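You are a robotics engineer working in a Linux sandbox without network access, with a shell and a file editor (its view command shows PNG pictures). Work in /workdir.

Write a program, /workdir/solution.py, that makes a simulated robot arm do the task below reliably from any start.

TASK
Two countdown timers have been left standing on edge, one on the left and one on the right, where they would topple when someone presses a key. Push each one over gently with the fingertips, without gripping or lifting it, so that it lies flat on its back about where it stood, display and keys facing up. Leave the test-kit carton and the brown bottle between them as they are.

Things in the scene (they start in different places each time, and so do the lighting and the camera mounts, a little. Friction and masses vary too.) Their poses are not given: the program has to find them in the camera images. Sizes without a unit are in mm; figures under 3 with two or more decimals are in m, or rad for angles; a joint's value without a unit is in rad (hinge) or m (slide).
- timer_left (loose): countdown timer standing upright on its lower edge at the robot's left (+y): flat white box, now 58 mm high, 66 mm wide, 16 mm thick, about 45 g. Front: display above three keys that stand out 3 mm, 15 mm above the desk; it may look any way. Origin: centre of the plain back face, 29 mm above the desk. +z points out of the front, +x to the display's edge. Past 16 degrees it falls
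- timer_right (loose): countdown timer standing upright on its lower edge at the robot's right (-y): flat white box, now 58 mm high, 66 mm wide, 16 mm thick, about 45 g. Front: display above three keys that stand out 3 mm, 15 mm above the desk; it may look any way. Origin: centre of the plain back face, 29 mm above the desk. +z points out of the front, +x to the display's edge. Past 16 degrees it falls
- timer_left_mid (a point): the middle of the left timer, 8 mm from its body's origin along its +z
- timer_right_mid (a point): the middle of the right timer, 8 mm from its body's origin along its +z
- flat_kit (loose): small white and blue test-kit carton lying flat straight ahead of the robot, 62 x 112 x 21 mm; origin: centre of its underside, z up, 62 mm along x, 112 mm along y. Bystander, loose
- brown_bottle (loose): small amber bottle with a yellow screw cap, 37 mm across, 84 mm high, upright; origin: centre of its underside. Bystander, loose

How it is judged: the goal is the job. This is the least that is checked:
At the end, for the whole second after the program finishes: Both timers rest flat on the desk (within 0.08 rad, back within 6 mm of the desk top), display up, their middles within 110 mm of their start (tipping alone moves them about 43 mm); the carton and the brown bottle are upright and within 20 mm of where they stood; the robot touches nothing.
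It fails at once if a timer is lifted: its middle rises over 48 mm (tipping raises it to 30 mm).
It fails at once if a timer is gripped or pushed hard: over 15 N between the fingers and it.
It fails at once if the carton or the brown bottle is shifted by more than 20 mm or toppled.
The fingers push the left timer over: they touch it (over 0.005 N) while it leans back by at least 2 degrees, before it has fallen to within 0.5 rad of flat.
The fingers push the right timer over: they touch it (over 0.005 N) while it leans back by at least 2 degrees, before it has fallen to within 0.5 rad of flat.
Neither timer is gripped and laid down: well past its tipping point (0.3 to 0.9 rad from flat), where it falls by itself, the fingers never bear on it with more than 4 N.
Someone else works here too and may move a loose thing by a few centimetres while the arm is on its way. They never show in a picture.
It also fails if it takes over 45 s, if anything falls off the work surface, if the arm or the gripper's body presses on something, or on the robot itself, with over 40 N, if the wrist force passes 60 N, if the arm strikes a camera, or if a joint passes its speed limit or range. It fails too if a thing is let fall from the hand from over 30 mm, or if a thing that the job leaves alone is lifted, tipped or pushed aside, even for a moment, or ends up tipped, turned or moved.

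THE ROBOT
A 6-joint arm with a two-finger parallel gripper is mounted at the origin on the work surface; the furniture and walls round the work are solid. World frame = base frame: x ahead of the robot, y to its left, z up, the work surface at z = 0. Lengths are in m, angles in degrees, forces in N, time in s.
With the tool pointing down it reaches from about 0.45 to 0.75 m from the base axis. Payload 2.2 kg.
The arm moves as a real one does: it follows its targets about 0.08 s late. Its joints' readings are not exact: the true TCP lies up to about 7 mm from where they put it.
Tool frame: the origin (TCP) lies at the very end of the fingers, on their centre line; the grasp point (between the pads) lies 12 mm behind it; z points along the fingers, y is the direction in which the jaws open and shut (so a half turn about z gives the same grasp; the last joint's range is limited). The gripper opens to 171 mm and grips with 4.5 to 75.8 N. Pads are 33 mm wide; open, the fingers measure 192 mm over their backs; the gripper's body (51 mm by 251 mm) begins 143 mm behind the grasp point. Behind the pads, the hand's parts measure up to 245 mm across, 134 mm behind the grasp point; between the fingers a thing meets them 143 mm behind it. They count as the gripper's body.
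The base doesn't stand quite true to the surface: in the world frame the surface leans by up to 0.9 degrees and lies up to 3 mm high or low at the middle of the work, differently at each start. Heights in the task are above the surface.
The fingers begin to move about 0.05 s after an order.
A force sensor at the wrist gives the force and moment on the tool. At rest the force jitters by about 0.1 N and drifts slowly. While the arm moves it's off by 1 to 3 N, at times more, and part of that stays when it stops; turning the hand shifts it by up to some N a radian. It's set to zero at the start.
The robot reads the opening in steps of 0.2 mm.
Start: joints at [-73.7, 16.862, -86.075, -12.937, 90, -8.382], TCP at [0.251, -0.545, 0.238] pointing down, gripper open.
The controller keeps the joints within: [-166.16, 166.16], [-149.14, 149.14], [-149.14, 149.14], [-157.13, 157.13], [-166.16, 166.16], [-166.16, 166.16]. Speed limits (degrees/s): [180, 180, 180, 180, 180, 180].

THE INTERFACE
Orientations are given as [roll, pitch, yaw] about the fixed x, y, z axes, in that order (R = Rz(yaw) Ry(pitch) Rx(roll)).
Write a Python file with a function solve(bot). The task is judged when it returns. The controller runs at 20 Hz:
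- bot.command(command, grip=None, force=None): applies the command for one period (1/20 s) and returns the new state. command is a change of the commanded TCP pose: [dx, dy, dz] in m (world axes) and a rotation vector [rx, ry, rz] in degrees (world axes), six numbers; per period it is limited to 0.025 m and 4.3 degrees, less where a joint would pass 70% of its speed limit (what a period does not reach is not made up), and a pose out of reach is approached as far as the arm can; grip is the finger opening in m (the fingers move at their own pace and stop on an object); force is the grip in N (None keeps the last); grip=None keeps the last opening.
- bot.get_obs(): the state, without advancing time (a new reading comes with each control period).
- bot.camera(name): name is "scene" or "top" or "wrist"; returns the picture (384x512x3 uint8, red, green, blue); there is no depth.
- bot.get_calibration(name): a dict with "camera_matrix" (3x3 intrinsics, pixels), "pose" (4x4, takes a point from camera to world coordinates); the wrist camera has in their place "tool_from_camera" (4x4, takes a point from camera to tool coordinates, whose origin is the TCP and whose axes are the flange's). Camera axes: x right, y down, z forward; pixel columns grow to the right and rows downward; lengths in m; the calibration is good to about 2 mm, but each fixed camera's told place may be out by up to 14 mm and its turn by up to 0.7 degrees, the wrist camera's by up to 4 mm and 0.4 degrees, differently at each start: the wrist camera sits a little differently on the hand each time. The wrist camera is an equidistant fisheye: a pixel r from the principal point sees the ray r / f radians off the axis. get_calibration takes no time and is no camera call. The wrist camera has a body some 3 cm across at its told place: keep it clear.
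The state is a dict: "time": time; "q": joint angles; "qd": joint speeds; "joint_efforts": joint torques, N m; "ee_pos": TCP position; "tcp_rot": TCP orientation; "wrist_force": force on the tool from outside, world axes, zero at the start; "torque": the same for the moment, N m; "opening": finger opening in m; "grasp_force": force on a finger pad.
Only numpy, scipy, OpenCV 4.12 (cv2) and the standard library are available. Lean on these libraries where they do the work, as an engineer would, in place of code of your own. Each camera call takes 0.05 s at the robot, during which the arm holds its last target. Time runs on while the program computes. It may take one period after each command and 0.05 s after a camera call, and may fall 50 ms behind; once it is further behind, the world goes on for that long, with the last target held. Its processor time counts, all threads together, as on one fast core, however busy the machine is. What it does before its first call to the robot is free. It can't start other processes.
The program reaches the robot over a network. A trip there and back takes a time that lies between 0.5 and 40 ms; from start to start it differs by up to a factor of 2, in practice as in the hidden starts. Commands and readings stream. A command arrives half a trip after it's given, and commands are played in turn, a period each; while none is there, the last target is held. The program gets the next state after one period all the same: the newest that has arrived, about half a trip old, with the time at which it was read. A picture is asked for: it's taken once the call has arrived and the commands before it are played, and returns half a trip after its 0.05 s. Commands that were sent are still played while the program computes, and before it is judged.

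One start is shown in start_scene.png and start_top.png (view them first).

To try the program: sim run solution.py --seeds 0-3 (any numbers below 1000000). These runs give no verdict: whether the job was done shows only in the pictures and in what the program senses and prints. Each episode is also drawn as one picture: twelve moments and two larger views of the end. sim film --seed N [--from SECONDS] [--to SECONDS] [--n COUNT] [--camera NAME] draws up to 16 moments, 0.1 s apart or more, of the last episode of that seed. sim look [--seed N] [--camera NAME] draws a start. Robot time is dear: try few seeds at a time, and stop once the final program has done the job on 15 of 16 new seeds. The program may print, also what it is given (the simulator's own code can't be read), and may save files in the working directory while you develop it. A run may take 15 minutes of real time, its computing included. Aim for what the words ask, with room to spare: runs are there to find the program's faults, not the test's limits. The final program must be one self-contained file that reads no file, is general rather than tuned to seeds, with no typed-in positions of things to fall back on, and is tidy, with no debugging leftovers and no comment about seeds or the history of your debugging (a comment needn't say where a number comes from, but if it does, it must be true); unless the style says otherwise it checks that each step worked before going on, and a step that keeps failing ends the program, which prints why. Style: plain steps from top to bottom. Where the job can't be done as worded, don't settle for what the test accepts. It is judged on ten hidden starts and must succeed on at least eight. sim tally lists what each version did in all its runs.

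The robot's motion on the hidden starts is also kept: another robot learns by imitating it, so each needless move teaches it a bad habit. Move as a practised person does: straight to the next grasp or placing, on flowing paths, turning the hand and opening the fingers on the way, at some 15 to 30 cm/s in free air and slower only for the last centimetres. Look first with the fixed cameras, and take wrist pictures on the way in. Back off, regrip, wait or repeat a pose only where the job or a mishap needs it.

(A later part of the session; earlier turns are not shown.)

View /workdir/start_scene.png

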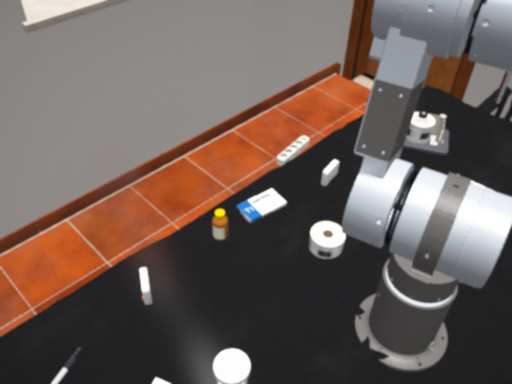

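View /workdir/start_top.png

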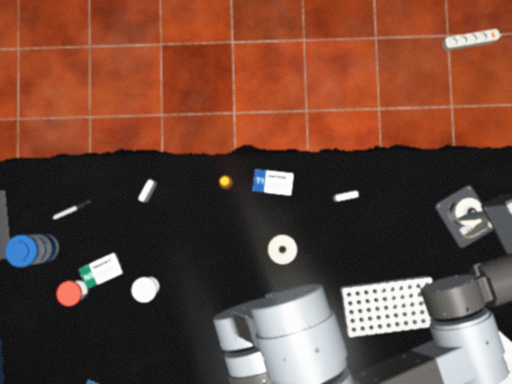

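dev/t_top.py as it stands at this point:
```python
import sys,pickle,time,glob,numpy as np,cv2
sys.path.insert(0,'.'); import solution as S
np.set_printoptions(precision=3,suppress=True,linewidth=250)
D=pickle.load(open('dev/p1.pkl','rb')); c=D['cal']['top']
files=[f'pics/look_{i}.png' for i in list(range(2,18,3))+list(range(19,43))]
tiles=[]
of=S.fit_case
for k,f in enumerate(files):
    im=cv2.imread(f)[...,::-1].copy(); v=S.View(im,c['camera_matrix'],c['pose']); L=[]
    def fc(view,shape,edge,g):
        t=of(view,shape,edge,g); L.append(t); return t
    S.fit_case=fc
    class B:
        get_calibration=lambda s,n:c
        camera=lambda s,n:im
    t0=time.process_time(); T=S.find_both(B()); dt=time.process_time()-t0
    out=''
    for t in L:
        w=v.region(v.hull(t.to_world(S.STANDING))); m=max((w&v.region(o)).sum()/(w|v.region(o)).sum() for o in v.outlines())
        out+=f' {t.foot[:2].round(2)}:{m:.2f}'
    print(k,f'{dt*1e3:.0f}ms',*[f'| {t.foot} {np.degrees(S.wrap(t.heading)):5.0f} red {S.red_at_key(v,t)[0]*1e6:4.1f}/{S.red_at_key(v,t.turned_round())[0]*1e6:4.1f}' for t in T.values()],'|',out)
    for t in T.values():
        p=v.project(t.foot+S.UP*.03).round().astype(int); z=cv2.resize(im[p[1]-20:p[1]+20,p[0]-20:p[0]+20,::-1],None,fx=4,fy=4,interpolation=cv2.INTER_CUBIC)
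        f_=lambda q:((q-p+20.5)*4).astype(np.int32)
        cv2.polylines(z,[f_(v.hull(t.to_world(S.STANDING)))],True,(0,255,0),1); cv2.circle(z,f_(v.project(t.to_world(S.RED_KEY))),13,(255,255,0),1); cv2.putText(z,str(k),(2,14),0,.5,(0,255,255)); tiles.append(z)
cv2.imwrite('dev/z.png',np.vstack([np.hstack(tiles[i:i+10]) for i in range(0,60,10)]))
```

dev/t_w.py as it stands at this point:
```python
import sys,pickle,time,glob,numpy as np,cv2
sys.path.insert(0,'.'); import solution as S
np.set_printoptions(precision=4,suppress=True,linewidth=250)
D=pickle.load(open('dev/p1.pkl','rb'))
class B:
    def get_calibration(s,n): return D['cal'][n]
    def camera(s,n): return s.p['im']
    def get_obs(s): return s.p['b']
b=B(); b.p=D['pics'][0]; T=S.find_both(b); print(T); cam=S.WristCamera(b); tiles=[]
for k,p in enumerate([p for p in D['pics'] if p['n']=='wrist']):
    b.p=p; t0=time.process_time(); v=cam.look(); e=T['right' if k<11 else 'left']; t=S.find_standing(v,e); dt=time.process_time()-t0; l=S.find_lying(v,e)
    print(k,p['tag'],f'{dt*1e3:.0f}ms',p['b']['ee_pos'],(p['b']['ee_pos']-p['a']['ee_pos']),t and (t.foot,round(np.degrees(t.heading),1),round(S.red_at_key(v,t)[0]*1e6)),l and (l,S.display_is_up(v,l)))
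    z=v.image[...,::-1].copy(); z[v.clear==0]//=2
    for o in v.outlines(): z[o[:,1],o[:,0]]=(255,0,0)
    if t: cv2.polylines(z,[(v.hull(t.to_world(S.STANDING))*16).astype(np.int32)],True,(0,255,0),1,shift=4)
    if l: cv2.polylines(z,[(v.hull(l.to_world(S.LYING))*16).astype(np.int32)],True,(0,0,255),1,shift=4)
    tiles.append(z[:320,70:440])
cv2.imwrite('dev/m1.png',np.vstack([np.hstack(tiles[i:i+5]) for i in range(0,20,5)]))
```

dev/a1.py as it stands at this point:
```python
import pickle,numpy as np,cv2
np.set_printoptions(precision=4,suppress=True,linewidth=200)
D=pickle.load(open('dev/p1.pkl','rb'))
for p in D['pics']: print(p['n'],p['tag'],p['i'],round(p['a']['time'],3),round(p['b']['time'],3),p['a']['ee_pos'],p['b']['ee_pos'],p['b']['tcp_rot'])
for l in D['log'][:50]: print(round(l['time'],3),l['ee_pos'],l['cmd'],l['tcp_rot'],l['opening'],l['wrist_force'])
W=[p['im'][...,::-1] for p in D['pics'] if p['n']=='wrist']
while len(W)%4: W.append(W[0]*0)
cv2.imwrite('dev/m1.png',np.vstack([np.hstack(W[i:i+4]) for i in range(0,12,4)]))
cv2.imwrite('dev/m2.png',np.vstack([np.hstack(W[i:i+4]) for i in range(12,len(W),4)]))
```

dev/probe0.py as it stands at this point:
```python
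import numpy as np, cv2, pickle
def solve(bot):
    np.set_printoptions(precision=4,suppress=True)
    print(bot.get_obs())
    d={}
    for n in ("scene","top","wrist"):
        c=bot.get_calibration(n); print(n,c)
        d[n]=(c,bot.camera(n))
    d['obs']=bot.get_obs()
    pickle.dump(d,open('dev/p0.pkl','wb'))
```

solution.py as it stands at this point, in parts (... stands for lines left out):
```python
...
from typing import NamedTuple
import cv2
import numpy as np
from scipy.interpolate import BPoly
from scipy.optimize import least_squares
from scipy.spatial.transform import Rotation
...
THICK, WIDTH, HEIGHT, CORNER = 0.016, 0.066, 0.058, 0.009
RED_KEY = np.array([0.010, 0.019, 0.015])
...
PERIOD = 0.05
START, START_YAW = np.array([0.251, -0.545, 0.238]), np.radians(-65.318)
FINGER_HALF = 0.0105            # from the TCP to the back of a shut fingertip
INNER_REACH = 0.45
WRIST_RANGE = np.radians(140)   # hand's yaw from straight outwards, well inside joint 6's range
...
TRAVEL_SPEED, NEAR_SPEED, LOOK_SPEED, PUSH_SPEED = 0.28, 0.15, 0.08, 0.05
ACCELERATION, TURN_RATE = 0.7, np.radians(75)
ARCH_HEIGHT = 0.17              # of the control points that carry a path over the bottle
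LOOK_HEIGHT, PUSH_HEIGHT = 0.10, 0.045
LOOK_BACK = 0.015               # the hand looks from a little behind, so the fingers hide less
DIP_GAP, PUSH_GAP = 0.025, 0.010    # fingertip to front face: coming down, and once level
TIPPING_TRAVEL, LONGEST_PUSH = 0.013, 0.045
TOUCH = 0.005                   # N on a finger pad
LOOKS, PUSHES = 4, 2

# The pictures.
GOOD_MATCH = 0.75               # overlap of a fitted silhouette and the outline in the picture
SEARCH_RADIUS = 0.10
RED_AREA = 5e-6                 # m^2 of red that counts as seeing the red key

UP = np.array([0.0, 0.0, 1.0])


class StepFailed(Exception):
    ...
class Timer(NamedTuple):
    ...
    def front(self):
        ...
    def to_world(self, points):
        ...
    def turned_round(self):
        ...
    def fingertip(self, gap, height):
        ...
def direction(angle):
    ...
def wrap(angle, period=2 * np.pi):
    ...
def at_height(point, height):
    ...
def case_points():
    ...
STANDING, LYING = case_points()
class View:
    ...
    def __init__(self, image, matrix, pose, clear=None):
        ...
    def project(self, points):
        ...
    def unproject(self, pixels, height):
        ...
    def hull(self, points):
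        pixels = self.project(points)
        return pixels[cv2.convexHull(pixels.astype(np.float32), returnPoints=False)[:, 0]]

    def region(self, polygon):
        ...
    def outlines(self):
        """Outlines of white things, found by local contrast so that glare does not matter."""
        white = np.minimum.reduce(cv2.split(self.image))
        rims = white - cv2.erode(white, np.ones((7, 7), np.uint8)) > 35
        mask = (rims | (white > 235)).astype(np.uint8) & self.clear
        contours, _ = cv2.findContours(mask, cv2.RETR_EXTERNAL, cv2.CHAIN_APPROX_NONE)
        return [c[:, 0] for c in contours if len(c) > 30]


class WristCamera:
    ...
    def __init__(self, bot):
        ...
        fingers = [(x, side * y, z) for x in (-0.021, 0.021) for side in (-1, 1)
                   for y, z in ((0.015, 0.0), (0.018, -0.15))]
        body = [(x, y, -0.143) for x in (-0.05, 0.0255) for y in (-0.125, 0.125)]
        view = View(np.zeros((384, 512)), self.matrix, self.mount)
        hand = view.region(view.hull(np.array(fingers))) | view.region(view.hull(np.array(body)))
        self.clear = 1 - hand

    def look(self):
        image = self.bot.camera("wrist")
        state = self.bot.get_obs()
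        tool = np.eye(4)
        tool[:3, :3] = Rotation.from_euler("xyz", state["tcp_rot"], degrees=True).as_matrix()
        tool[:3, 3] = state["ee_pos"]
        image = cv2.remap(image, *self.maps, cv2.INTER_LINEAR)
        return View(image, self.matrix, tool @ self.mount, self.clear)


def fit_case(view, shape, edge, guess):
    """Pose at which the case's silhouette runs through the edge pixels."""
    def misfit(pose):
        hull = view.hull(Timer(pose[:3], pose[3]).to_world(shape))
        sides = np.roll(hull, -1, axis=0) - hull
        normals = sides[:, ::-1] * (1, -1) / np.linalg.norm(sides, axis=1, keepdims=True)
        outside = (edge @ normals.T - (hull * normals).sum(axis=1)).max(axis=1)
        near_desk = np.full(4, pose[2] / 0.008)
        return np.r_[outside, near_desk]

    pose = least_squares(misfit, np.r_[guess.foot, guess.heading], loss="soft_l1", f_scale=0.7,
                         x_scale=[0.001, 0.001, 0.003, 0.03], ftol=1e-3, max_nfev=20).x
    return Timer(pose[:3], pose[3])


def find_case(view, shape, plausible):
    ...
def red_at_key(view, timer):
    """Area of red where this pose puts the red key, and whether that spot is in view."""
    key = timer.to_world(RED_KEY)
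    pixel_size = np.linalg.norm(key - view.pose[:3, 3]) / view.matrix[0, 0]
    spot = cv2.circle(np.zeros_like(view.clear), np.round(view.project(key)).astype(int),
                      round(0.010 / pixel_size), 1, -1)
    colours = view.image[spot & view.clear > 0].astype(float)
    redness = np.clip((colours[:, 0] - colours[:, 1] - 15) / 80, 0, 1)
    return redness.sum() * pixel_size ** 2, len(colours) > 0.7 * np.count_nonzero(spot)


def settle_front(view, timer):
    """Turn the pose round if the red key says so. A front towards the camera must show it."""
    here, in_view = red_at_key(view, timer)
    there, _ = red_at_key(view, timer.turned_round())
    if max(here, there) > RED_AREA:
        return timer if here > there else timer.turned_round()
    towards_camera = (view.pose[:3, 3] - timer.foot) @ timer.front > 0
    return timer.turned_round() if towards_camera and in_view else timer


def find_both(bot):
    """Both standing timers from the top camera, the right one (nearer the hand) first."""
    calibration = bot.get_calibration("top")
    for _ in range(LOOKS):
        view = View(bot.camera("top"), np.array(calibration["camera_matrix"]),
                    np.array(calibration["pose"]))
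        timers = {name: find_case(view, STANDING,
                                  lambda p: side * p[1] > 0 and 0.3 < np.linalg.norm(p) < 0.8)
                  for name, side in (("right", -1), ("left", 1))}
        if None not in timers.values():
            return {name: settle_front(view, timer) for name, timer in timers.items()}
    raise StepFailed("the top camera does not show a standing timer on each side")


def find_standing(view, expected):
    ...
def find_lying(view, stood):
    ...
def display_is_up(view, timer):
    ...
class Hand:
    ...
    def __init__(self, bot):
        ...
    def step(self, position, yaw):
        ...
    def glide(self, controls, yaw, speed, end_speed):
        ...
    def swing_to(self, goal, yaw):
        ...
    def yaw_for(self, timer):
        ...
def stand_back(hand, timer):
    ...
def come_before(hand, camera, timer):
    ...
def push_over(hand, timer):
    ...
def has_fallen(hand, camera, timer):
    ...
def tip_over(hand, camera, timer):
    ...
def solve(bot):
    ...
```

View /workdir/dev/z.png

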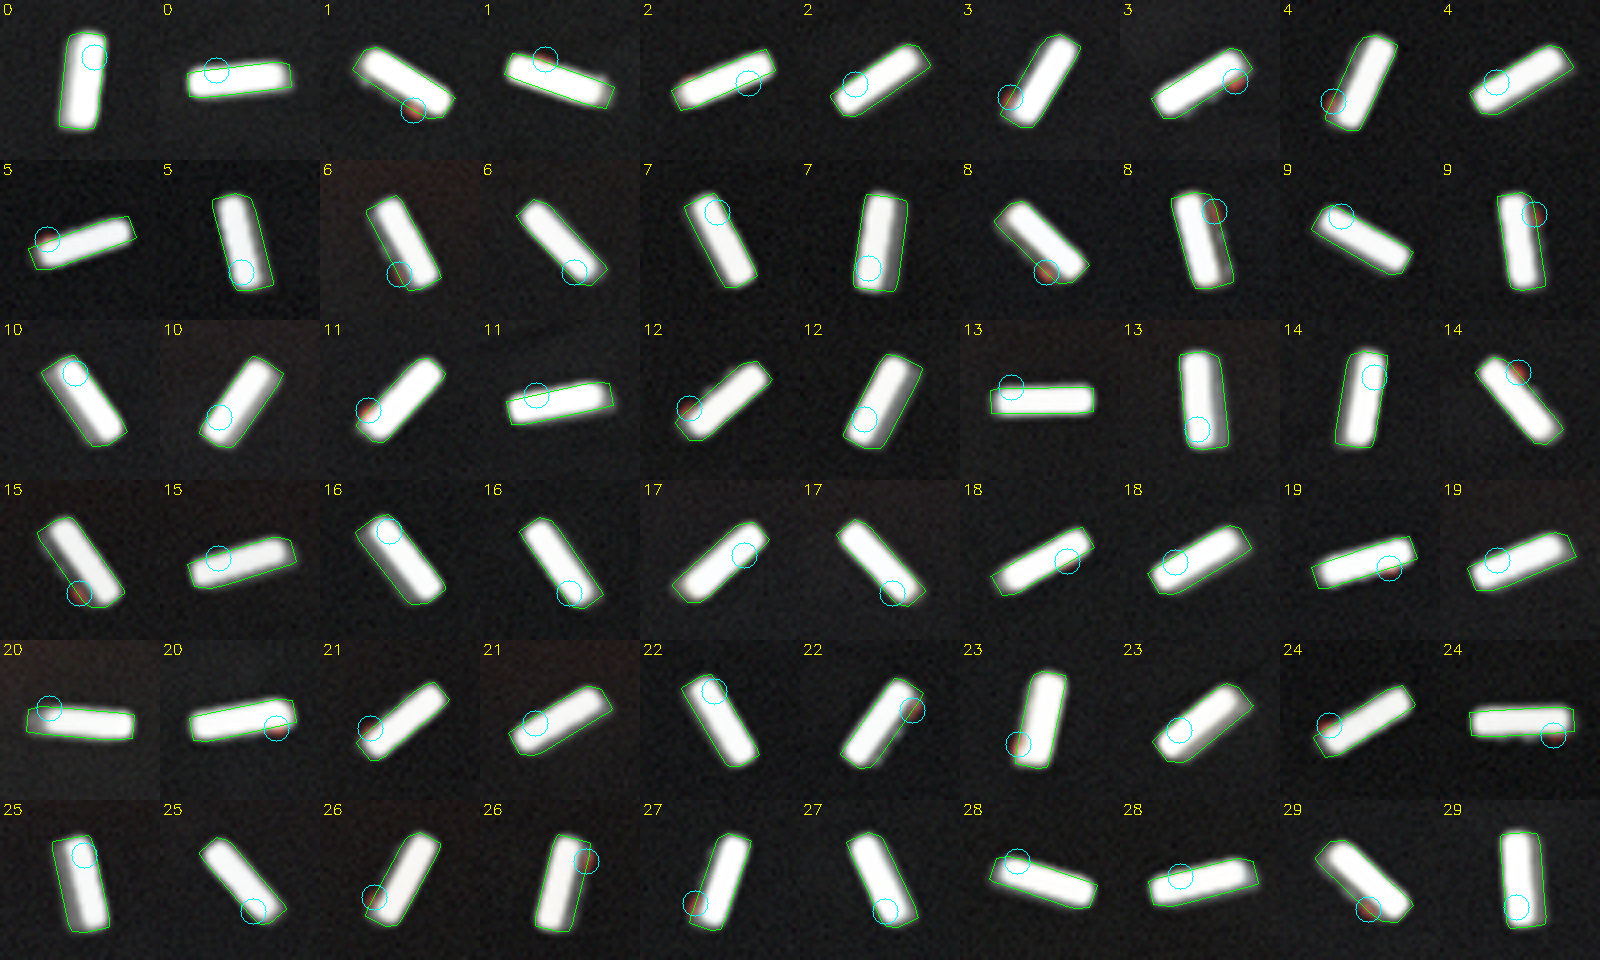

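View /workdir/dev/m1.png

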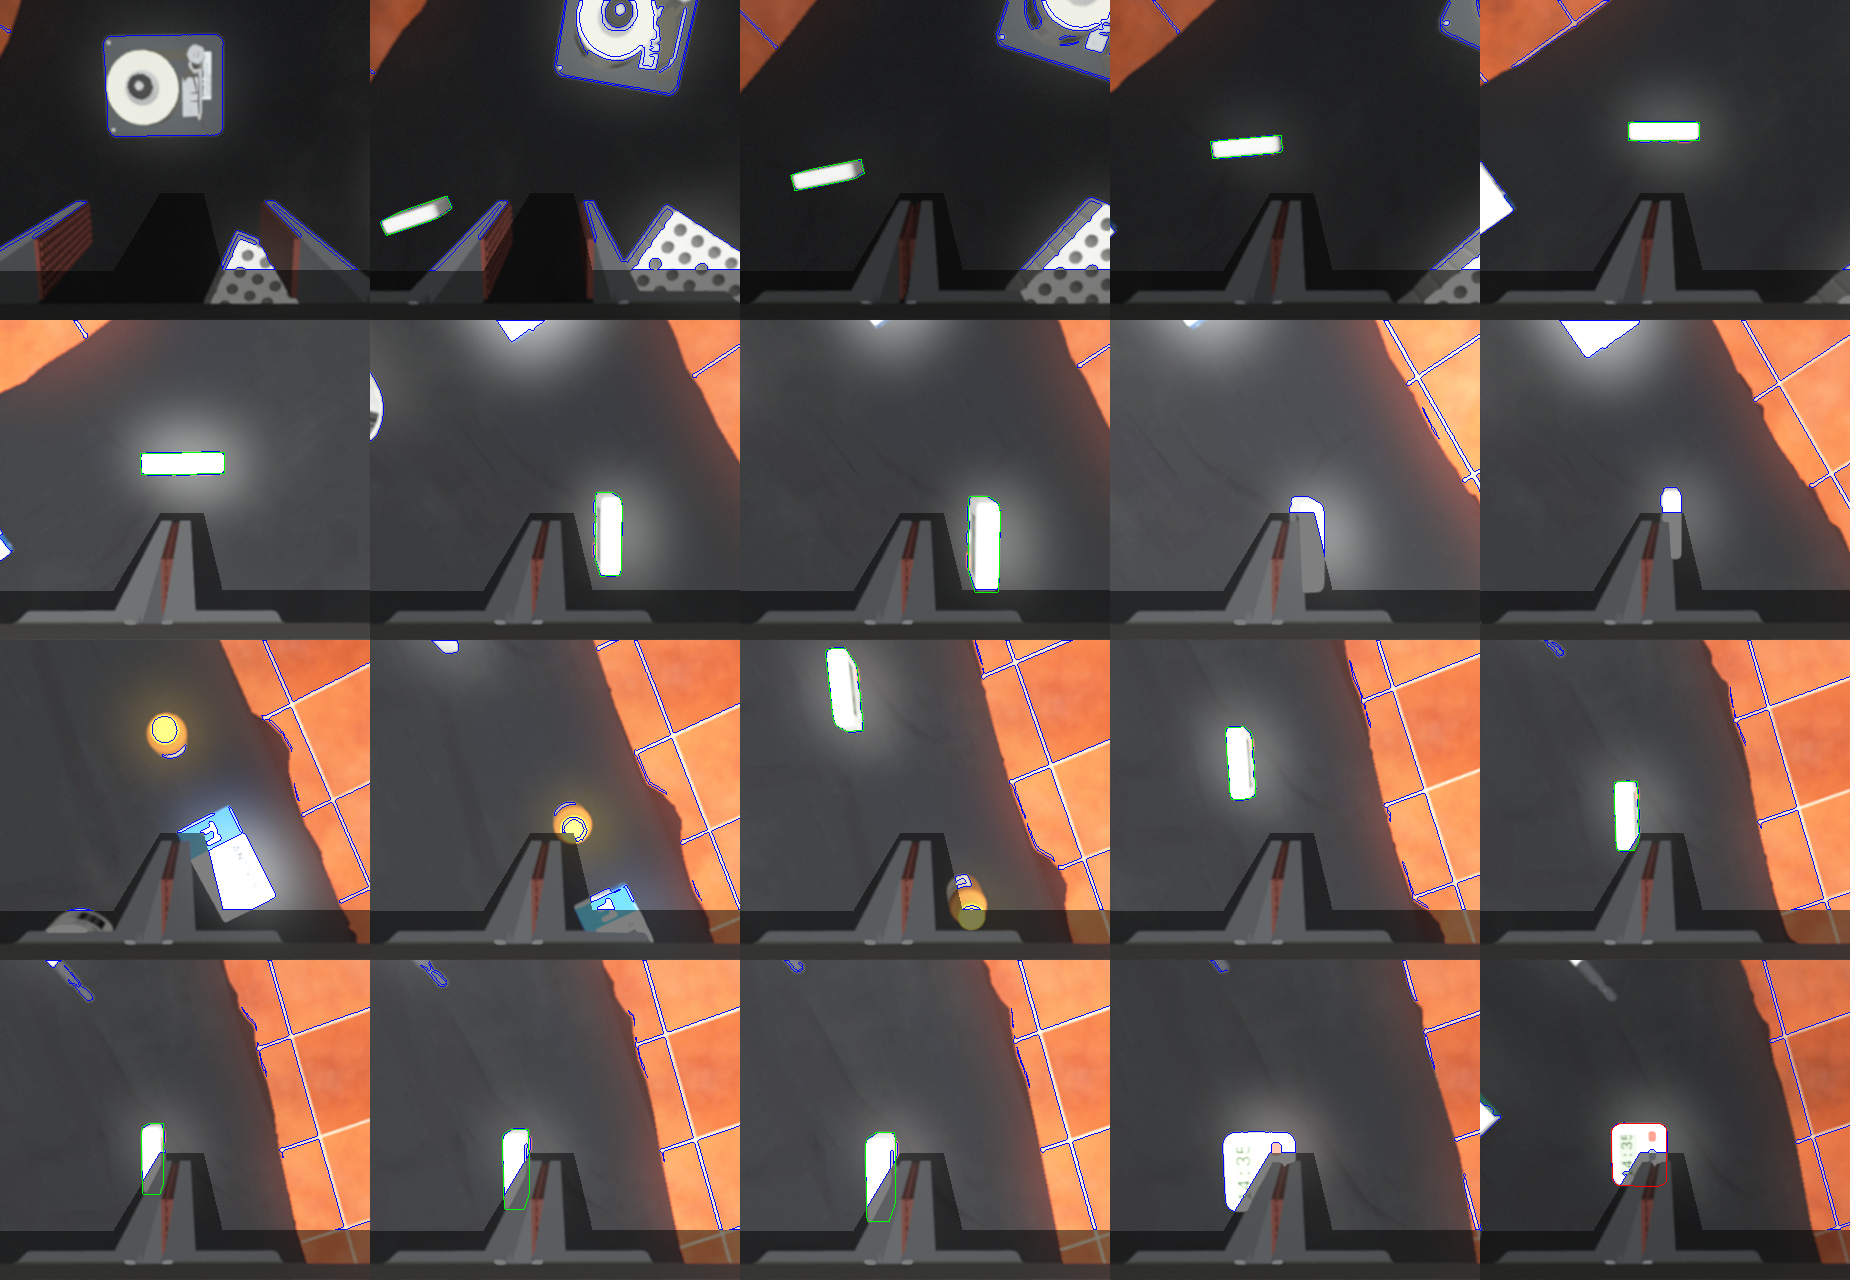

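```bash
cd /workdir; python3 - <<'E'
s=open('solution.py').read()
a=s.index('    def look(self):'); b=s.index('def fit_case')
s=s[:a]+'''    def look(self):
        before = self.bot.get_obs()
        image = cv2.remap(self.bot.camera("wrist"), *self.maps, cv2.INTER_LINEAR)
        after = self.bot.get_obs()
        # The picture is about one period older than the state that comes back with it.
        share = max(1 - PERIOD / max(after["time"] - before["time"], PERIOD), 0)
        turns = Rotation.from_euler("xyz", [before["tcp_rot"], after["tcp_rot"]], degrees=True)
        tool = np.eye(4)
        tool[:3, :3] = turns.mean([1 - share, share]).as_matrix()
        tool[:3, 3] = np.average([before["ee_pos"], after["ee_pos"]], 0, [1 - share, share])
        return View(image, self.matrix, tool @ self.mount, self.clear)


'''+s[b:]
s=s.replace('share = max(1 - PERIOD / max(after["time"] - before["time"], PERIOD), 0)','share = 1 - PERIOD / max(after["time"] - before["time"], PERIOD)')
s=s.replace('np.full(4, pose[2] / 0.008)','np.full(16, pose[2] / 0.008)')
s=s.replace('''        mask = (rims | (white > 235)).astype(np.uint8) & self.clear
        contours, _ = cv2.findContours(mask, cv2.RETR_EXTERNAL, cv2.CHAIN_APPROX_NONE)
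''','''        mask = (rims | (white > 235)).astype(np.uint8)
        mask = cv2.morphologyEx(mask, cv2.MORPH_CLOSE, np.ones((5, 5), np.uint8)) & self.clear
        contours, _ = cv2.findContours(mask, cv2.RETR_EXTERNAL, cv2.CHAIN_APPROX_NONE)
''')
a=s.index('def settle_front'); b=s.index('def find_both')
s=s[:a]+'''def front_evidence(view, timer):
    """Positive if the red key bears out the pose, negative if it faces the other way."""
    to_camera = view.pose[:3, 3] - timer.foot
    evidence = 0.0
    for sign, pose in ((1, timer), (-1, timer.turned_round())):
        red, in_view = red_at_key(view, pose)
        exposed = np.clip(pose.front @ to_camera / np.linalg.norm(to_camera) / 0.06, 0, 1)
        evidence += sign * (red - RED_AREA * exposed * in_view)
    return evidence


def settle_front(view, timer):
    return timer.turned_round() if front_evidence(view, timer) < 0 else timer


'''+s[b:]
s=s.replace("colours[:, 1] - 15) / 80","colours[:, 1] - 12) / 80")
open('solution.py','w').write(s)
t=open('dev/t_top.py').read()
t=t.replace("out+=f' {t.foot[:2].round(2)}:{m:.2f}'","""tf=v.region(v.hull(t.to_world(S.STANDING[S.STANDING[:,2]>0.057]))); wf=im.min(2)[tf>0].mean()
        if m>.5: out+=f' {t.foot[:2].round(2)}:{m:.2f},{wf:.0f}'""").replace("red {S.red","ev {S.front_evidence(v,t)*1e6:4.1f} red {S.red")
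open('dev/t_top.py','w').write(t)
t=open('dev/t_w.py').read()
t=t.replace("def camera(s,n): return s.p['im']","def camera(s,n): s.k='b'; return s.p['im']").replace("return s.p['b']","return s.p[s.k]").replace("b.p=p;","b.p=p; b.k='a';")
open('dev/t_w.py','w').write(t)
E
python3 dev/t_top.py; python3 dev/t_w.py
for s in $(seq 6 29); do sim look --seed $s --camera scene; done | tail -1
python3 - <<'E'
import cv2,numpy as np
fs=[f'pics/look_{i}.png' for i in list(range(1,18,3))+list(range(43,67))]
T=[]
for k,f in enumerate(fs):
    im=cv2.imread(f)
    for (u,v) in ((318,160),(165,272)):
        z=cv2.resize(im[v-40:v+40,u-40:u+40],None,fx=2,fy=2,interpolation=cv2.INTER_CUBIC); cv2.putText(z,str(k),(2,14),0,.5,(0,255,255)); T.append(z)
cv2.imwrite('dev/m2.png',np.vstack([np.hstack(T[i:i+10]) for i in range(0,60,10)]))
E
```

View /workdir/dev/m2.png

```text
0 26ms | [ 0.379 -0.244  0.   ]   -98 ev  5.0 red  0.0/ 0.0 | [0.392 0.247 0.   ]     6 ev  4.5 red  0.0/ 0.0 |  [ 0.38 -0.24]:0.92,232 [0.35 0.55]:0.62,168 [0.39 0.25]:0.86,238
1 22ms | [ 0.38  -0.268  0.   ]   146 ev 65.7 red 70.7/ 0.0 | [0.405 0.349 0.   ]   -21 ev 26.9 red 30.5/ 0.0 |  [ 0.38 -0.27]:0.89,236 [0.36 0.58]:0.62,151 [0.4  0.35]:0.80,239
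2 26ms | [ 0.403 -0.237  0.   ]    23 ev  3.7 red  6.2/ 0.0 | [0.381 0.263 0.   ]    33 ev  5.0 red  0.0/ 0.0 |  [ 0.4  -0.24]:0.79,235 [0.35 0.55]:0.62,153 [0.38 0.26]:0.91,231
3 27ms | [ 0.37  -0.277  0.   ]    58 ev 45.6 red 50.6/ 0.0 | [0.361 0.243 0.   ]  -148 ev 64.6 red 69.6/ 0.0 |  [ 0.37 -0.28]:0.92,217 [0.36 0.55]:0.63,147 [0.36 0.24]:0.80,239
4 28ms | [ 0.369 -0.272  0.   ]    64 ev 44.0 red 49.0/ 0.0 | [0.384 0.303 0.   ]    30 ev  5.0 red  0.0/ 0.0 |  [ 0.37 -0.27]:0.93,223 [0.32 0.57]:0.64,154 [0.38 0.3 ]:0.93,223
5 37ms | [ 0.363 -0.278  0.   ]    19 ev 19.8 red 24.2/ 0.0 | [ 0.391  0.327 -0.   ]   104 ev  5.0 red  0.0/ 0.0 |  [ 0.36 -0.28]:0.86,214 [0.25 0.62]:0.68,83 [0.35 0.55]:0.52,138 [0.39 0.33]:0.94,196
6 33ms | [ 0.4  -0.24  0.  ]   116 ev 16.6 red 21.6/ 0.0 | [0.396 0.276 0.   ]   132 ev  5.0 red  0.0/ 0.0 |  [ 0.4  -0.24]:0.94,215 [0.38 0.57]:0.65,146 [0.4  0.28]:0.92,220
7 31ms | [ 0.385 -0.215  0.   ]   -64 ev  5.0 red  0.0/ 0.0 | [0.401 0.369 0.   ]    82 ev  5.0 red  0.0/ 0.0 |  [ 0.39 -0.21]:0.90,219 [0.26 0.67]:0.58,75 [0.36 0.59]:0.59,142 [0.4  0.37]:0.92,202
8 23ms | [ 0.389 -0.27   0.   ]   135 ev 65.8 red 70.8/ 0.0 | [0.365 0.342 0.   ]   -75 ev 42.5 red 47.5/ 0.0 |  [ 0.39 -0.27]:0.85,230 [0.34 0.57]:0.65,145 [0.36 0.34]:0.93,215
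9 22ms | [ 0.394 -0.239  0.   ]   -32 ev  5.0 red  0.0/ 0.0 | [0.41  0.234 0.   ]   -82 ev 31.9 red 36.9/ 0.0 |  [ 0.39 -0.24]:0.92,216 [0.37 0.54]:0.65,144 [0.41 0.23]:0.93,218
10 24ms | [ 0.392 -0.295  0.   ]   -57 ev  5.0 red  0.0/ 0.0 | [0.411 0.274 0.   ]    54 ev  5.0 red  0.0/ 0.0 |  [ 0.39 -0.29]:0.91,232 [0.35 0.58]:0.60,147 [0.41 0.27]:0.92,232
11 22ms | [ 0.34  -0.219  0.   ]    46 ev 50.0 red 55.0/ 0.0 | [0.356 0.287 0.   ]    11 ev  4.0 red  0.0/ 0.0 |  [ 0.34 -0.22]:0.89,235 [0.34 0.57]:0.68,140 [0.36 0.29]:0.77,241
12 30ms | [ 0.364 -0.285  0.   ]    40 ev 28.1 red 33.1/ 0.0 | [0.387 0.35  0.   ]    62 ev  5.0 red  0.0/ 0.0 |  [ 0.36 -0.28]:0.90,224 [0.37 0.56]:0.62,145 [0.39 0.35]:0.94,212
13 30ms | [ 0.382 -0.227  0.   ]    -1 ev  2.8 red  0.0/ 0.0 | [0.413 0.329 0.   ]    95 ev  5.0 red  0.0/ 0.0 |  [ 0.38 -0.23]:0.79,240 [0.26 0.62]:0.59,100 [0.36 0.55]:0.58,156 [0.41 0.33]:0.94,215
14 22ms | [ 0.371 -0.278  0.   ]  -102 ev  5.0 red  0.0/ 0.0 | [0.383 0.264 0.   ]   -51 ev 68.8 red 73.8/ 0.0 |  [ 0.37 -0.28]:0.90,226 [0.33 0.57]:0.65,152 [0.38 0.26]:0.87,226
15 31ms | [ 0.376 -0.317  0.   ]   124 ev 55.4 red 60.4/ 0.0 | [0.403 0.322 0.   ]    16 ev  5.0 red  0.0/ 0.0 |  [ 0.38 -0.32]:0.91,207 [0.25 0.63]:0.63,91 [0.35 0.56]:0.66,136 [0.4  0.32]:0.86,217
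16 24ms | [ 0.392 -0.338  0.   ]   -54 ev  5.0 red  0.0/ 0.0 | [0.39  0.274 0.   ]   124 ev  5.0 red  0.0/ 0.0 |  [ 0.39 -0.34]:0.91,222 [0.36 0.54]:0.61,153 [0.39 0.27]:0.92,225
17 28ms | [ 0.371 -0.297  0.   ]  -139 ev  5.0 red  0.0/ 0.0 | [0.404 0.252 0.   ]   131 ev  5.0 red  0.0/ 0.0 |  [ 0.37 -0.3 ]:0.94,227 [0.26 0.64]:0.55,86 [0.36 0.57]:0.65,140 [0.4  0.25]:0.85,234
18 24ms | [ 0.392 -0.273  0.   ]  -151 ev 11.7 red  6.7/ 0.0 | [0.384 0.301 0.   ]    30 ev  5.0 red  0.0/ 0.0 |  [ 0.39 -0.27]:0.89,232 [0.35 0.54]:0.61,151 [0.38 0.3 ]:0.85,236
19 26ms | [ 0.361 -0.239  0.   ]  -163 ev 25.8 red 22.5/ 0.0 | [0.381 0.34  0.   ]    22 ev  5.0 red  0.0/ 0.0 |  [ 0.36 -0.24]:0.80,229 [0.34 0.56]:0.64,139 [0.38 0.34]:0.86,229
20 22ms | [ 0.385 -0.306  0.   ]    -6 ev  4.7 red  0.0/ 0.0 | [0.361 0.29  0.   ]  -169 ev 29.8 red 34.2/ 0.0 |  [ 0.38 -0.31]:0.86,219 [0.35 0.58]:0.62,145 [0.36 0.29]:0.82,233
21 29ms | [ 0.365 -0.193  0.   ]    39 ev 15.9 red 20.9/ 0.0 | [0.395 0.312 0.   ]    30 ev  5.0 red  0.0/ 0.0 |  [ 0.37 -0.19]:0.86,224 [0.12 0.36]:0.51,247 [0.26 0.65]:0.51,85 [0.35 0.57]:0.62,144 [0.4  0.31]:0.93,218
22 29ms | [ 0.357 -0.22   0.   ]   -60 ev  5.0 red  0.0/ 0.0 | [0.358 0.237 0.   ]  -126 ev 26.3 red 31.3/ 0.0 |  [ 0.36 -0.22]:0.85,229 [0.35 0.55]:0.65,149 [0.36 0.24]:0.83,231
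23 22ms | [ 0.386 -0.198  0.   ]    77 ev 42.2 red 47.2/ 0.0 | [0.416 0.324 0.   ]    38 ev  5.0 red  0.0/ 0.0 |  [ 0.39 -0.2 ]:0.88,235 [0.38 0.58]:0.61,143 [0.42 0.32]:0.89,230
24 30ms | [ 0.395 -0.272  0.   ]    32 ev 29.4 red 34.4/ 0.0 | [0.379 0.265 0.   ]  -178 ev 19.4 red 22.3/ 0.0 |  [ 0.4  -0.27]:0.82,219 [0.37 0.55]:0.66,130 [0.38 0.27]:0.88,213
25 33ms | [ 0.353 -0.297  0.   ]   -80 ev  5.0 red  0.0/ 0.0 | [0.374 0.245 0.   ]   130 ev  5.0 red  0.0/ 0.0 |  [ 0.35 -0.3 ]:0.95,208 [0.38 0.58]:0.64,133 [0.37 0.24]:0.93,221
26 21ms | [ 0.388 -0.251  0.   ]    60 ev 30.1 red 35.1/ 0.0 | [0.375 0.251 0.   ]  -104 ev 45.6 red 50.6/ 0.0 |  [ 0.39 -0.25]:0.92,204 [0.35 0.56]:0.68,137 [0.38 0.25]:0.87,219
27 26ms | [ 0.407 -0.21   0.   ]    70 ev 42.8 red 47.8/ 0.0 | [0.409 0.282 0.   ]   114 ev  5.0 red  0.0/ 0.0 |  [ 0.41 -0.21]:0.91,225 [0.38 0.57]:0.60,154 [0.41 0.28]:0.91,226
28 27ms | [ 0.369 -0.276  0.   ]   -20 ev  5.0 red  0.0/ 0.0 | [0.406 0.355 0.   ]    14 ev  5.0 red  0.0/ 0.0 |  [ 0.37 -0.28]:0.86,225 [0.35 0.59]:0.66,142 [0.41 0.36]:0.86,233
29 23ms | [ 0.332 -0.324  0.   ]   135 ev 49.4 red 54.4/ 0.0 | [0.344 0.291 0.   ]    94 ev  5.0 red  0.0/ 0.0 |  [ 0.33 -0.32]:0.86,238 [0.34 0.56]:0.69,155 [0.34 0.29]:0.92,229
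{'right': Timer(foot=array([ 0.3801, -0.2679,  0.0003]), heading=np.float64(2.54587934997999)), 'left': Timer(foot=array([0.4047, 0.3493, 0.0003]), heading=np.float64(5.917081891400059))}
0 move 6ms [ 0.2625 -0.4996  0.2213] [ 0.0031  0.0105 -0.0032] None None
1 move 10ms [ 0.293  -0.3982  0.1901] [ 0.0044  0.0151 -0.0048] (array([ 0.3966, -0.2769,  0.0014]), np.float64(147.8), 9) None
2 move 9ms [ 0.3127 -0.333   0.1695] [ 0.0043  0.0138 -0.0041] (array([ 0.3961, -0.2777,  0.0018]), np.float64(147.5), 2) None
3 move 8ms [ 0.3293 -0.279   0.1524] [ 0.0034  0.0104 -0.0031] (array([ 0.3961, -0.2785,  0.0036]), np.float64(148.0), 14) None
4 rest 8ms [ 0.3402 -0.2439  0.141 ] [ 0.     -0.0001  0.0001] (array([ 0.3955, -0.2789,  0.0056]), np.float64(147.8), 43) None
5 rest 6ms [ 0.3489 -0.2495  0.0914] [ 0.0001 -0.      0.0001] (array([ 0.3955, -0.2793,  0.0062]), np.float64(148.3), 7) None
6 rest 9ms [ 0.3527 -0.2515  0.0907] [-0.     -0.0001  0.    ] (array([ 0.3897, -0.2817,  0.002 ]), np.float64(148.2), 47) None
7 rest 11ms [ 0.3529 -0.2519  0.0567] [0.0001 0.     0.0003] (array([ 0.3896, -0.2818,  0.0023]), np.float64(147.9), 47) None
8 rest 10ms [ 0.388  -0.2741  0.0565] [-0. -0. -0.] None None
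9 rest 4ms [ 0.3876 -0.2736  0.1398] [-0.0001  0.0001 -0.0002] None None
10 move 3ms [0.4124 0.0215 0.1414] [ 0.0012  0.0201 -0.0003] None None
11 move 4ms [0.4197 0.1107 0.1413] [ 0.0014  0.0198 -0.0001] None None
12 move 9ms [0.4263 0.193  0.1408] [ 0.0011  0.0175 -0.0004] (array([0.4073, 0.3386, 0.0006]), np.float64(342.3), 60) None
13 move 9ms [0.4326 0.2612 0.1407] [ 0.0008  0.0137 -0.0005] (array([0.4077, 0.3371, 0.0023]), np.float64(342.3), 42) None
14 move 8ms [0.4369 0.3092 0.1403] [ 0.0004  0.0092 -0.0005] (array([0.4079, 0.3366, 0.0022]), np.float64(341.5), 51) None
15 rest 11ms [0.4387 0.3283 0.1403] [0.0001 0.0001 0.0001] (array([0.4073, 0.337 , 0.0011]), np.float64(340.9), 50) None
16 rest 8ms [0.4393 0.3287 0.0911] [0.0002 0.0001 0.0002] (array([0.408 , 0.3365, 0.0007]), np.float64(341.6), 43) None
17 rest 9ms [0.4387 0.3285 0.0563] [-0.0002 -0.0001 -0.0001] (array([ 0.4081,  0.3364, -0.0001]), np.float64(341.4), 37) None
18 rest 7ms [0.3991 0.3418 0.0567] [-0. -0. -0.] None (Timer(foot=array([ 0.3751,  0.3504, -0.0007]), heading=np.float64(1.241180503033793)), np.True_)
19 rest 7ms [0.3983 0.3413 0.1397] [-0.0002 -0.0001 -0.0003] None (Timer(foot=array([0.3711, 0.3487, 0.0023]), heading=np.float64(2.8064738893963637)), np.True_)
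picture: /workdir/pics/look_66.png
```

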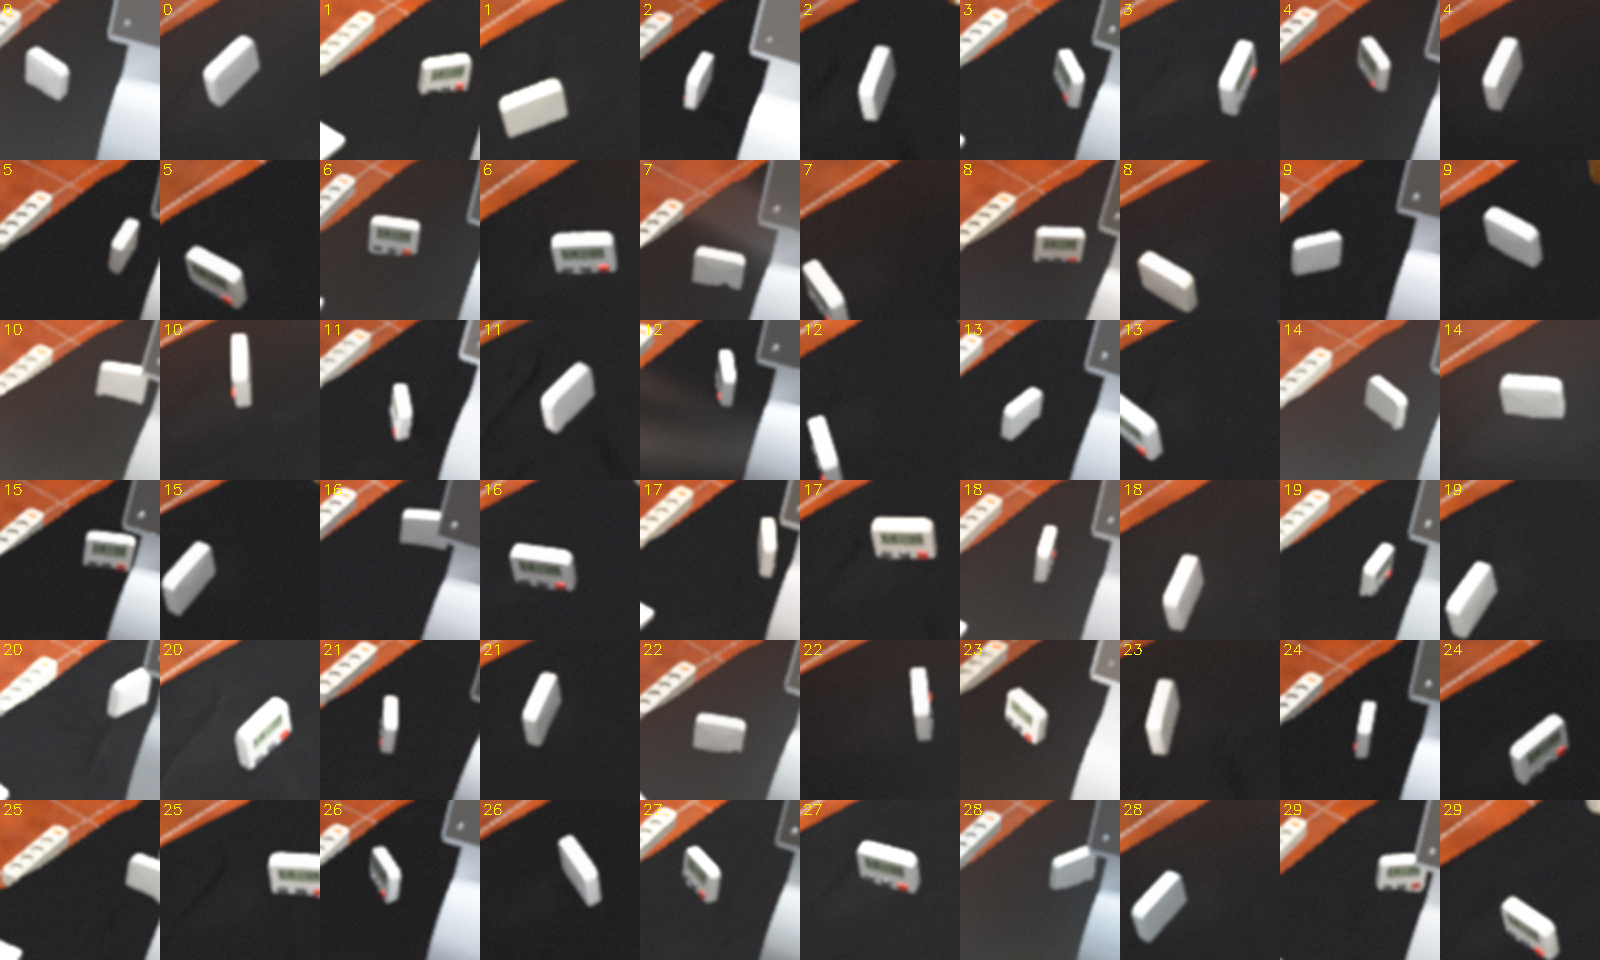

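```bash
cd /workdir; cat > dev/kin.py <<'E'
import pickle,numpy as np
from scipy.optimize import least_squares
from scipy.spatial.transform import Rotation as Ro
np.set_printoptions(precision=4,suppress=True,linewidth=200)
D=pickle.load(open('dev/p1.pkl','rb')); L=D['log']
q=np.radians([l['q'] for l in L]); P=np.array([l['ee_pos'] for l in L]); Z=Ro.from_euler('xyz',[l['tcp_rot'] for l in L],degrees=True).as_matrix()[:,:,2]
def fk(p,q,Z):
    h,a,b,c,d,e=p; t1=q[:,1]; t2=t1-q[:,2]; t3=t2+q[:,3]
    r=a*np.sin(t1)+b*np.sin(t2)+c*np.sin(t3); z=h+a*np.cos(t1)+b*np.cos(t2)+c*np.cos(t3)
    return np.c_[r*np.cos(q[:,0])-d*np.sin(q[:,0]),r*np.sin(q[:,0])+d*np.cos(q[:,0]),z]+e*Z
r=least_squares(lambda p:(fk(p,q,Z)-P).ravel(),[.2,.4,.4,.1,.09,.3]); print(r.x,np.abs(r.fun).max())
h,a,b,c,d,e=r.x
for z in (0.045,0.1,0.13,0.16):
    dz=z+e-h; m=a*a+b*b+2*a*b*np.cos(np.radians(149.14)); print(z,'rmin',np.hypot(np.sqrt(max(m-dz*dz,0))+c,d))
E
python3 dev/kin.py
python3 - <<'E'
s=open('solution.py').read()
s=s.replace('''        pixels = self.project(points)
        return pixels[cv2''','''        """Silhouette of a convex body as a white one shows in the picture, blur included."""
        pixels = (self.project(points)[:, None] + BLUR).reshape(-1, 2)
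        return pixels[cv2''')
s=s.replace('''GOOD_MATCH = 0.75 ''','''BLUR = 0.4 * np.array([(1, 1), (1, -1), (-1, 1), (-1, -1)])     # pixels by which white spreads
GOOD_MATCH = 0.72 ''')
open('solution.py','w').write(s)
E
python3 dev/t_top.py | sed 's/.*|//' ; python3 dev/t_w.py
python3 - <<'E'
import sys,pickle; sys.path.insert(0,'.'); import solution as S
d=pickle.load(open('dev/p0.pkl','rb'))
class B:
    get_calibration=lambda s,n:d[n][0]
    camera=lambda s,n:d[n][1]
print(S.find_both(B()))
E
```

```text
[0.3192 0.3147 0.2872 0.2224 0.0875 0.3176] 9.886419460869433e-11
0.045 rmin 0.38880816136915813
0.1 rmin 0.3622633650474892
0.13 rmin 0.33345095653384127
0.16 rmin 0.27245541368529524
  [ 0.38 -0.24]:0.93,230 [0.35 0.55]:0.57,150 [0.39 0.25]:0.87,232
  [ 0.38 -0.27]:0.90,224 [0.36 0.58]:0.56,147 [0.4  0.35]:0.85,224
  [ 0.4  -0.24]:0.92,213 [0.13 0.34]:0.53,252 [0.35 0.55]:0.56,136 [0.38 0.26]:0.90,210
  [ 0.37 -0.28]:0.88,212 [0.13 0.34]:0.52,254 [0.36 0.55]:0.57,140 [0.36 0.24]:0.91,222
  [ 0.37 -0.27]:0.91,214 [0.09 0.35]:0.52,249 [0.32 0.57]:0.56,135 [0.38 0.3 ]:0.93,221
  [ 0.36 -0.28]:0.91,194 [0.12 0.34]:0.53,243 [0.25 0.62]:0.72,81 [0.39 0.33]:0.84,189
  [ 0.4  -0.24]:0.90,212 [0.15 0.36]:0.52,250 [0.38 0.56]:0.58,137 [0.4  0.28]:0.87,218
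  [ 0.39 -0.21]:0.94,206 [0.13 0.37]:0.52,245 [0.26 0.67]:0.60,72 [0.36 0.59]:0.53,132 [0.4  0.37]:0.88,201
  [ 0.39 -0.27]:0.92,212 [0.11 0.35]:0.50,250 [0.34 0.57]:0.58,138 [0.37 0.34]:0.90,203
  [ 0.39 -0.24]:0.94,213 [0.14 0.33]:0.54,248 [0.37 0.54]:0.57,134 [0.41 0.23]:0.93,209
  [ 0.39 -0.29]:0.90,213 [0.13 0.36]:0.55,252 [0.35 0.58]:0.55,137 [0.41 0.27]:0.91,214
  [ 0.34 -0.22]:0.93,220 [0.11 0.35]:0.52,254 [0.34 0.57]:0.59,141 [0.36 0.29]:0.84,231
  [ 0.36 -0.28]:0.90,206 [0.14 0.36]:0.54,248 [0.37 0.56]:0.55,134 [0.39 0.35]:0.89,199
  [ 0.38 -0.23]:0.86,227 [0.14 0.34]:0.51,251 [0.26 0.62]:0.63,100 [0.36 0.55]:0.55,139 [0.41 0.33]:0.93,212
  [ 0.37 -0.28]:0.86,198 [0.1  0.35]:0.52,252 [0.33 0.56]:0.59,139 [0.38 0.26]:0.89,225
  [ 0.38 -0.32]:0.91,194 [0.13 0.34]:0.51,241 [0.25 0.63]:0.68,89 [0.35 0.56]:0.58,125 [0.4  0.32]:0.93,199
  [ 0.39 -0.34]:0.88,212 [0.14 0.34]:0.53,251 [0.36 0.54]:0.55,136 [0.39 0.27]:0.89,207
  [ 0.37 -0.3 ]:0.91,209 [0.13 0.34]:0.53,252 [0.26 0.64]:0.59,85 [0.36 0.57]:0.57,137 [0.4  0.25]:0.94,209
  [ 0.39 -0.27]:0.89,219 [0.13 0.33]:0.51,254 [0.35 0.54]:0.58,139 [0.38 0.3 ]:0.92,218
  [ 0.36 -0.24]:0.88,211 [0.12 0.34]:0.53,250 [0.34 0.56]:0.55,129 [0.38 0.34]:0.90,217
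  [ 0.38 -0.31]:0.94,210 [0.12 0.36]:0.54,251 [0.35 0.58]:0.57,134 [0.36 0.29]:0.84,221
  [ 0.37 -0.19]:0.88,202 [0.12 0.36]:0.55,246 [0.26 0.65]:0.53,84 [0.35 0.57]:0.57,131 [0.4  0.31]:0.90,200
  [ 0.36 -0.22]:0.88,200 [0.12 0.34]:0.53,249 [0.35 0.55]:0.58,136 [0.36 0.24]:0.90,211
  [ 0.39 -0.2 ]:0.94,221 [0.15 0.37]:0.54,253 [0.38 0.58]:0.55,136 [0.42 0.32]:0.90,216
  [ 0.4  -0.27]:0.91,204 [0.14 0.34]:0.53,241 [0.37 0.55]:0.57,122 [0.38 0.26]:0.88,205
  [ 0.35 -0.3 ]:0.90,198 [0.14 0.36]:0.55,246 [0.38 0.58]:0.53,122 [0.37 0.24]:0.92,207
  [ 0.39 -0.25]:0.86,201 [0.12 0.35]:0.53,243 [0.35 0.56]:0.56,122 [0.38 0.25]:0.92,200
  [ 0.41 -0.21]:0.87,210 [0.15 0.36]:0.52,253 [0.38 0.57]:0.54,139 [0.41 0.28]:0.89,216
  [ 0.37 -0.28]:0.92,215 [0.35 0.59]:0.58,138 [0.41 0.35]:0.88,225
  [ 0.33 -0.32]:0.94,220 [0.11 0.35]:0.52,254 [0.34 0.56]:0.60,143 [0.34 0.29]:0.93,217
{'right': Timer(foot=array([ 0.38  , -0.2681, -0.0001]), heading=np.float64(2.574433167053661)), 'left': Timer(foot=array([0.4047, 0.3492, 0.0001]), heading=np.float64(5.94944651859436))}
0 move 4ms [ 0.2625 -0.4996  0.2213] [ 0.0031  0.0105 -0.0032] None None
1 move 12ms [ 0.293  -0.3982  0.1901] [ 0.0044  0.0151 -0.0048] (array([ 0.3971, -0.2756, -0.0014]), np.float64(148.4), 9) None
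2 move 8ms [ 0.3127 -0.333   0.1695] [ 0.0043  0.0138 -0.0041] (array([ 0.3964, -0.2769, -0.0009]), np.float64(148.0), 2) None
3 move 9ms [ 0.3293 -0.279   0.1524] [ 0.0034  0.0104 -0.0031] (array([ 0.3962, -0.2781,  0.001 ]), np.float64(148.0), 15) None
4 rest 7ms [ 0.3402 -0.2439  0.141 ] [ 0.     -0.0001  0.0001] (array([ 0.3955, -0.2788,  0.0026]), np.float64(147.8), 44) None
5 rest 7ms [ 0.3489 -0.2495  0.0914] [ 0.0001 -0.      0.0001] (array([ 0.3955, -0.2792,  0.0036]), np.float64(148.4), 7) None
6 rest 8ms [ 0.3527 -0.2515  0.0907] [-0.     -0.0001  0.    ] (array([ 0.3896, -0.2822, -0.0002]), np.float64(148.3), 48) None
7 rest 10ms [ 0.3529 -0.2519  0.0567] [0.0001 0.     0.0003] (array([ 0.3895, -0.2824,  0.0001]), np.float64(148.1), 48) None
8 rest 10ms [ 0.388  -0.2741  0.0565] [-0. -0. -0.] None None
9 rest 3ms [ 0.3876 -0.2736  0.1398] [-0.0001  0.0001 -0.0002] None None
10 move 3ms [0.4124 0.0215 0.1414] [ 0.0012  0.0201 -0.0003] None None
11 move 4ms [0.4197 0.1107 0.1413] [ 0.0014  0.0198 -0.0001] None None
12 move 9ms [0.4263 0.193  0.1408] [ 0.0011  0.0175 -0.0004] (array([ 0.4071,  0.3393, -0.0017]), np.float64(342.8), 61) None
13 move 9ms [0.4326 0.2612 0.1407] [ 0.0008  0.0137 -0.0005] (array([ 0.4073,  0.3373, -0.0005]), np.float64(342.3), 43) None
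14 move 8ms [0.4369 0.3092 0.1403] [ 0.0004  0.0092 -0.0005] (array([0.4077, 0.3363, 0.0001]), np.float64(341.6), 51) None
15 rest 11ms [0.4387 0.3283 0.1403] [0.0001 0.0001 0.0001] (array([ 0.4072,  0.3364, -0.0004]), np.float64(341.1), 50) None
16 rest 9ms [0.4393 0.3287 0.0911] [0.0002 0.0001 0.0002] (array([ 0.4079,  0.336 , -0.0001]), np.float64(341.9), 43) None
17 rest 9ms [0.4387 0.3285 0.0563] [-0.0002 -0.0001 -0.0001] (array([ 0.4082,  0.336 , -0.0006]), np.float64(341.5), 37) None
18 rest 7ms [0.3991 0.3418 0.0567] [-0. -0. -0.] None (Timer(foot=array([ 0.371 ,  0.3479, -0.0001]), heading=np.float64(2.821179819104225)), np.True_)
19 rest 9ms [0.3983 0.3413 0.1397] [-0.0002 -0.0001 -0.0003] None (Timer(foot=array([0.371 , 0.3481, 0.0005]), heading=np.float64(2.811972560784063)), np.True_)
{'right': Timer(foot=array([ 4.25385194e-01, -2.39720784e-01,  9.10727898e-05]), heading=np.float64(4.570845956675834)), 'left': Timer(foot=array([4.30497627e-01, 2.57282106e-01, 1.63927938e-04]), heading=np.float64(0.07568302884059322))}
```

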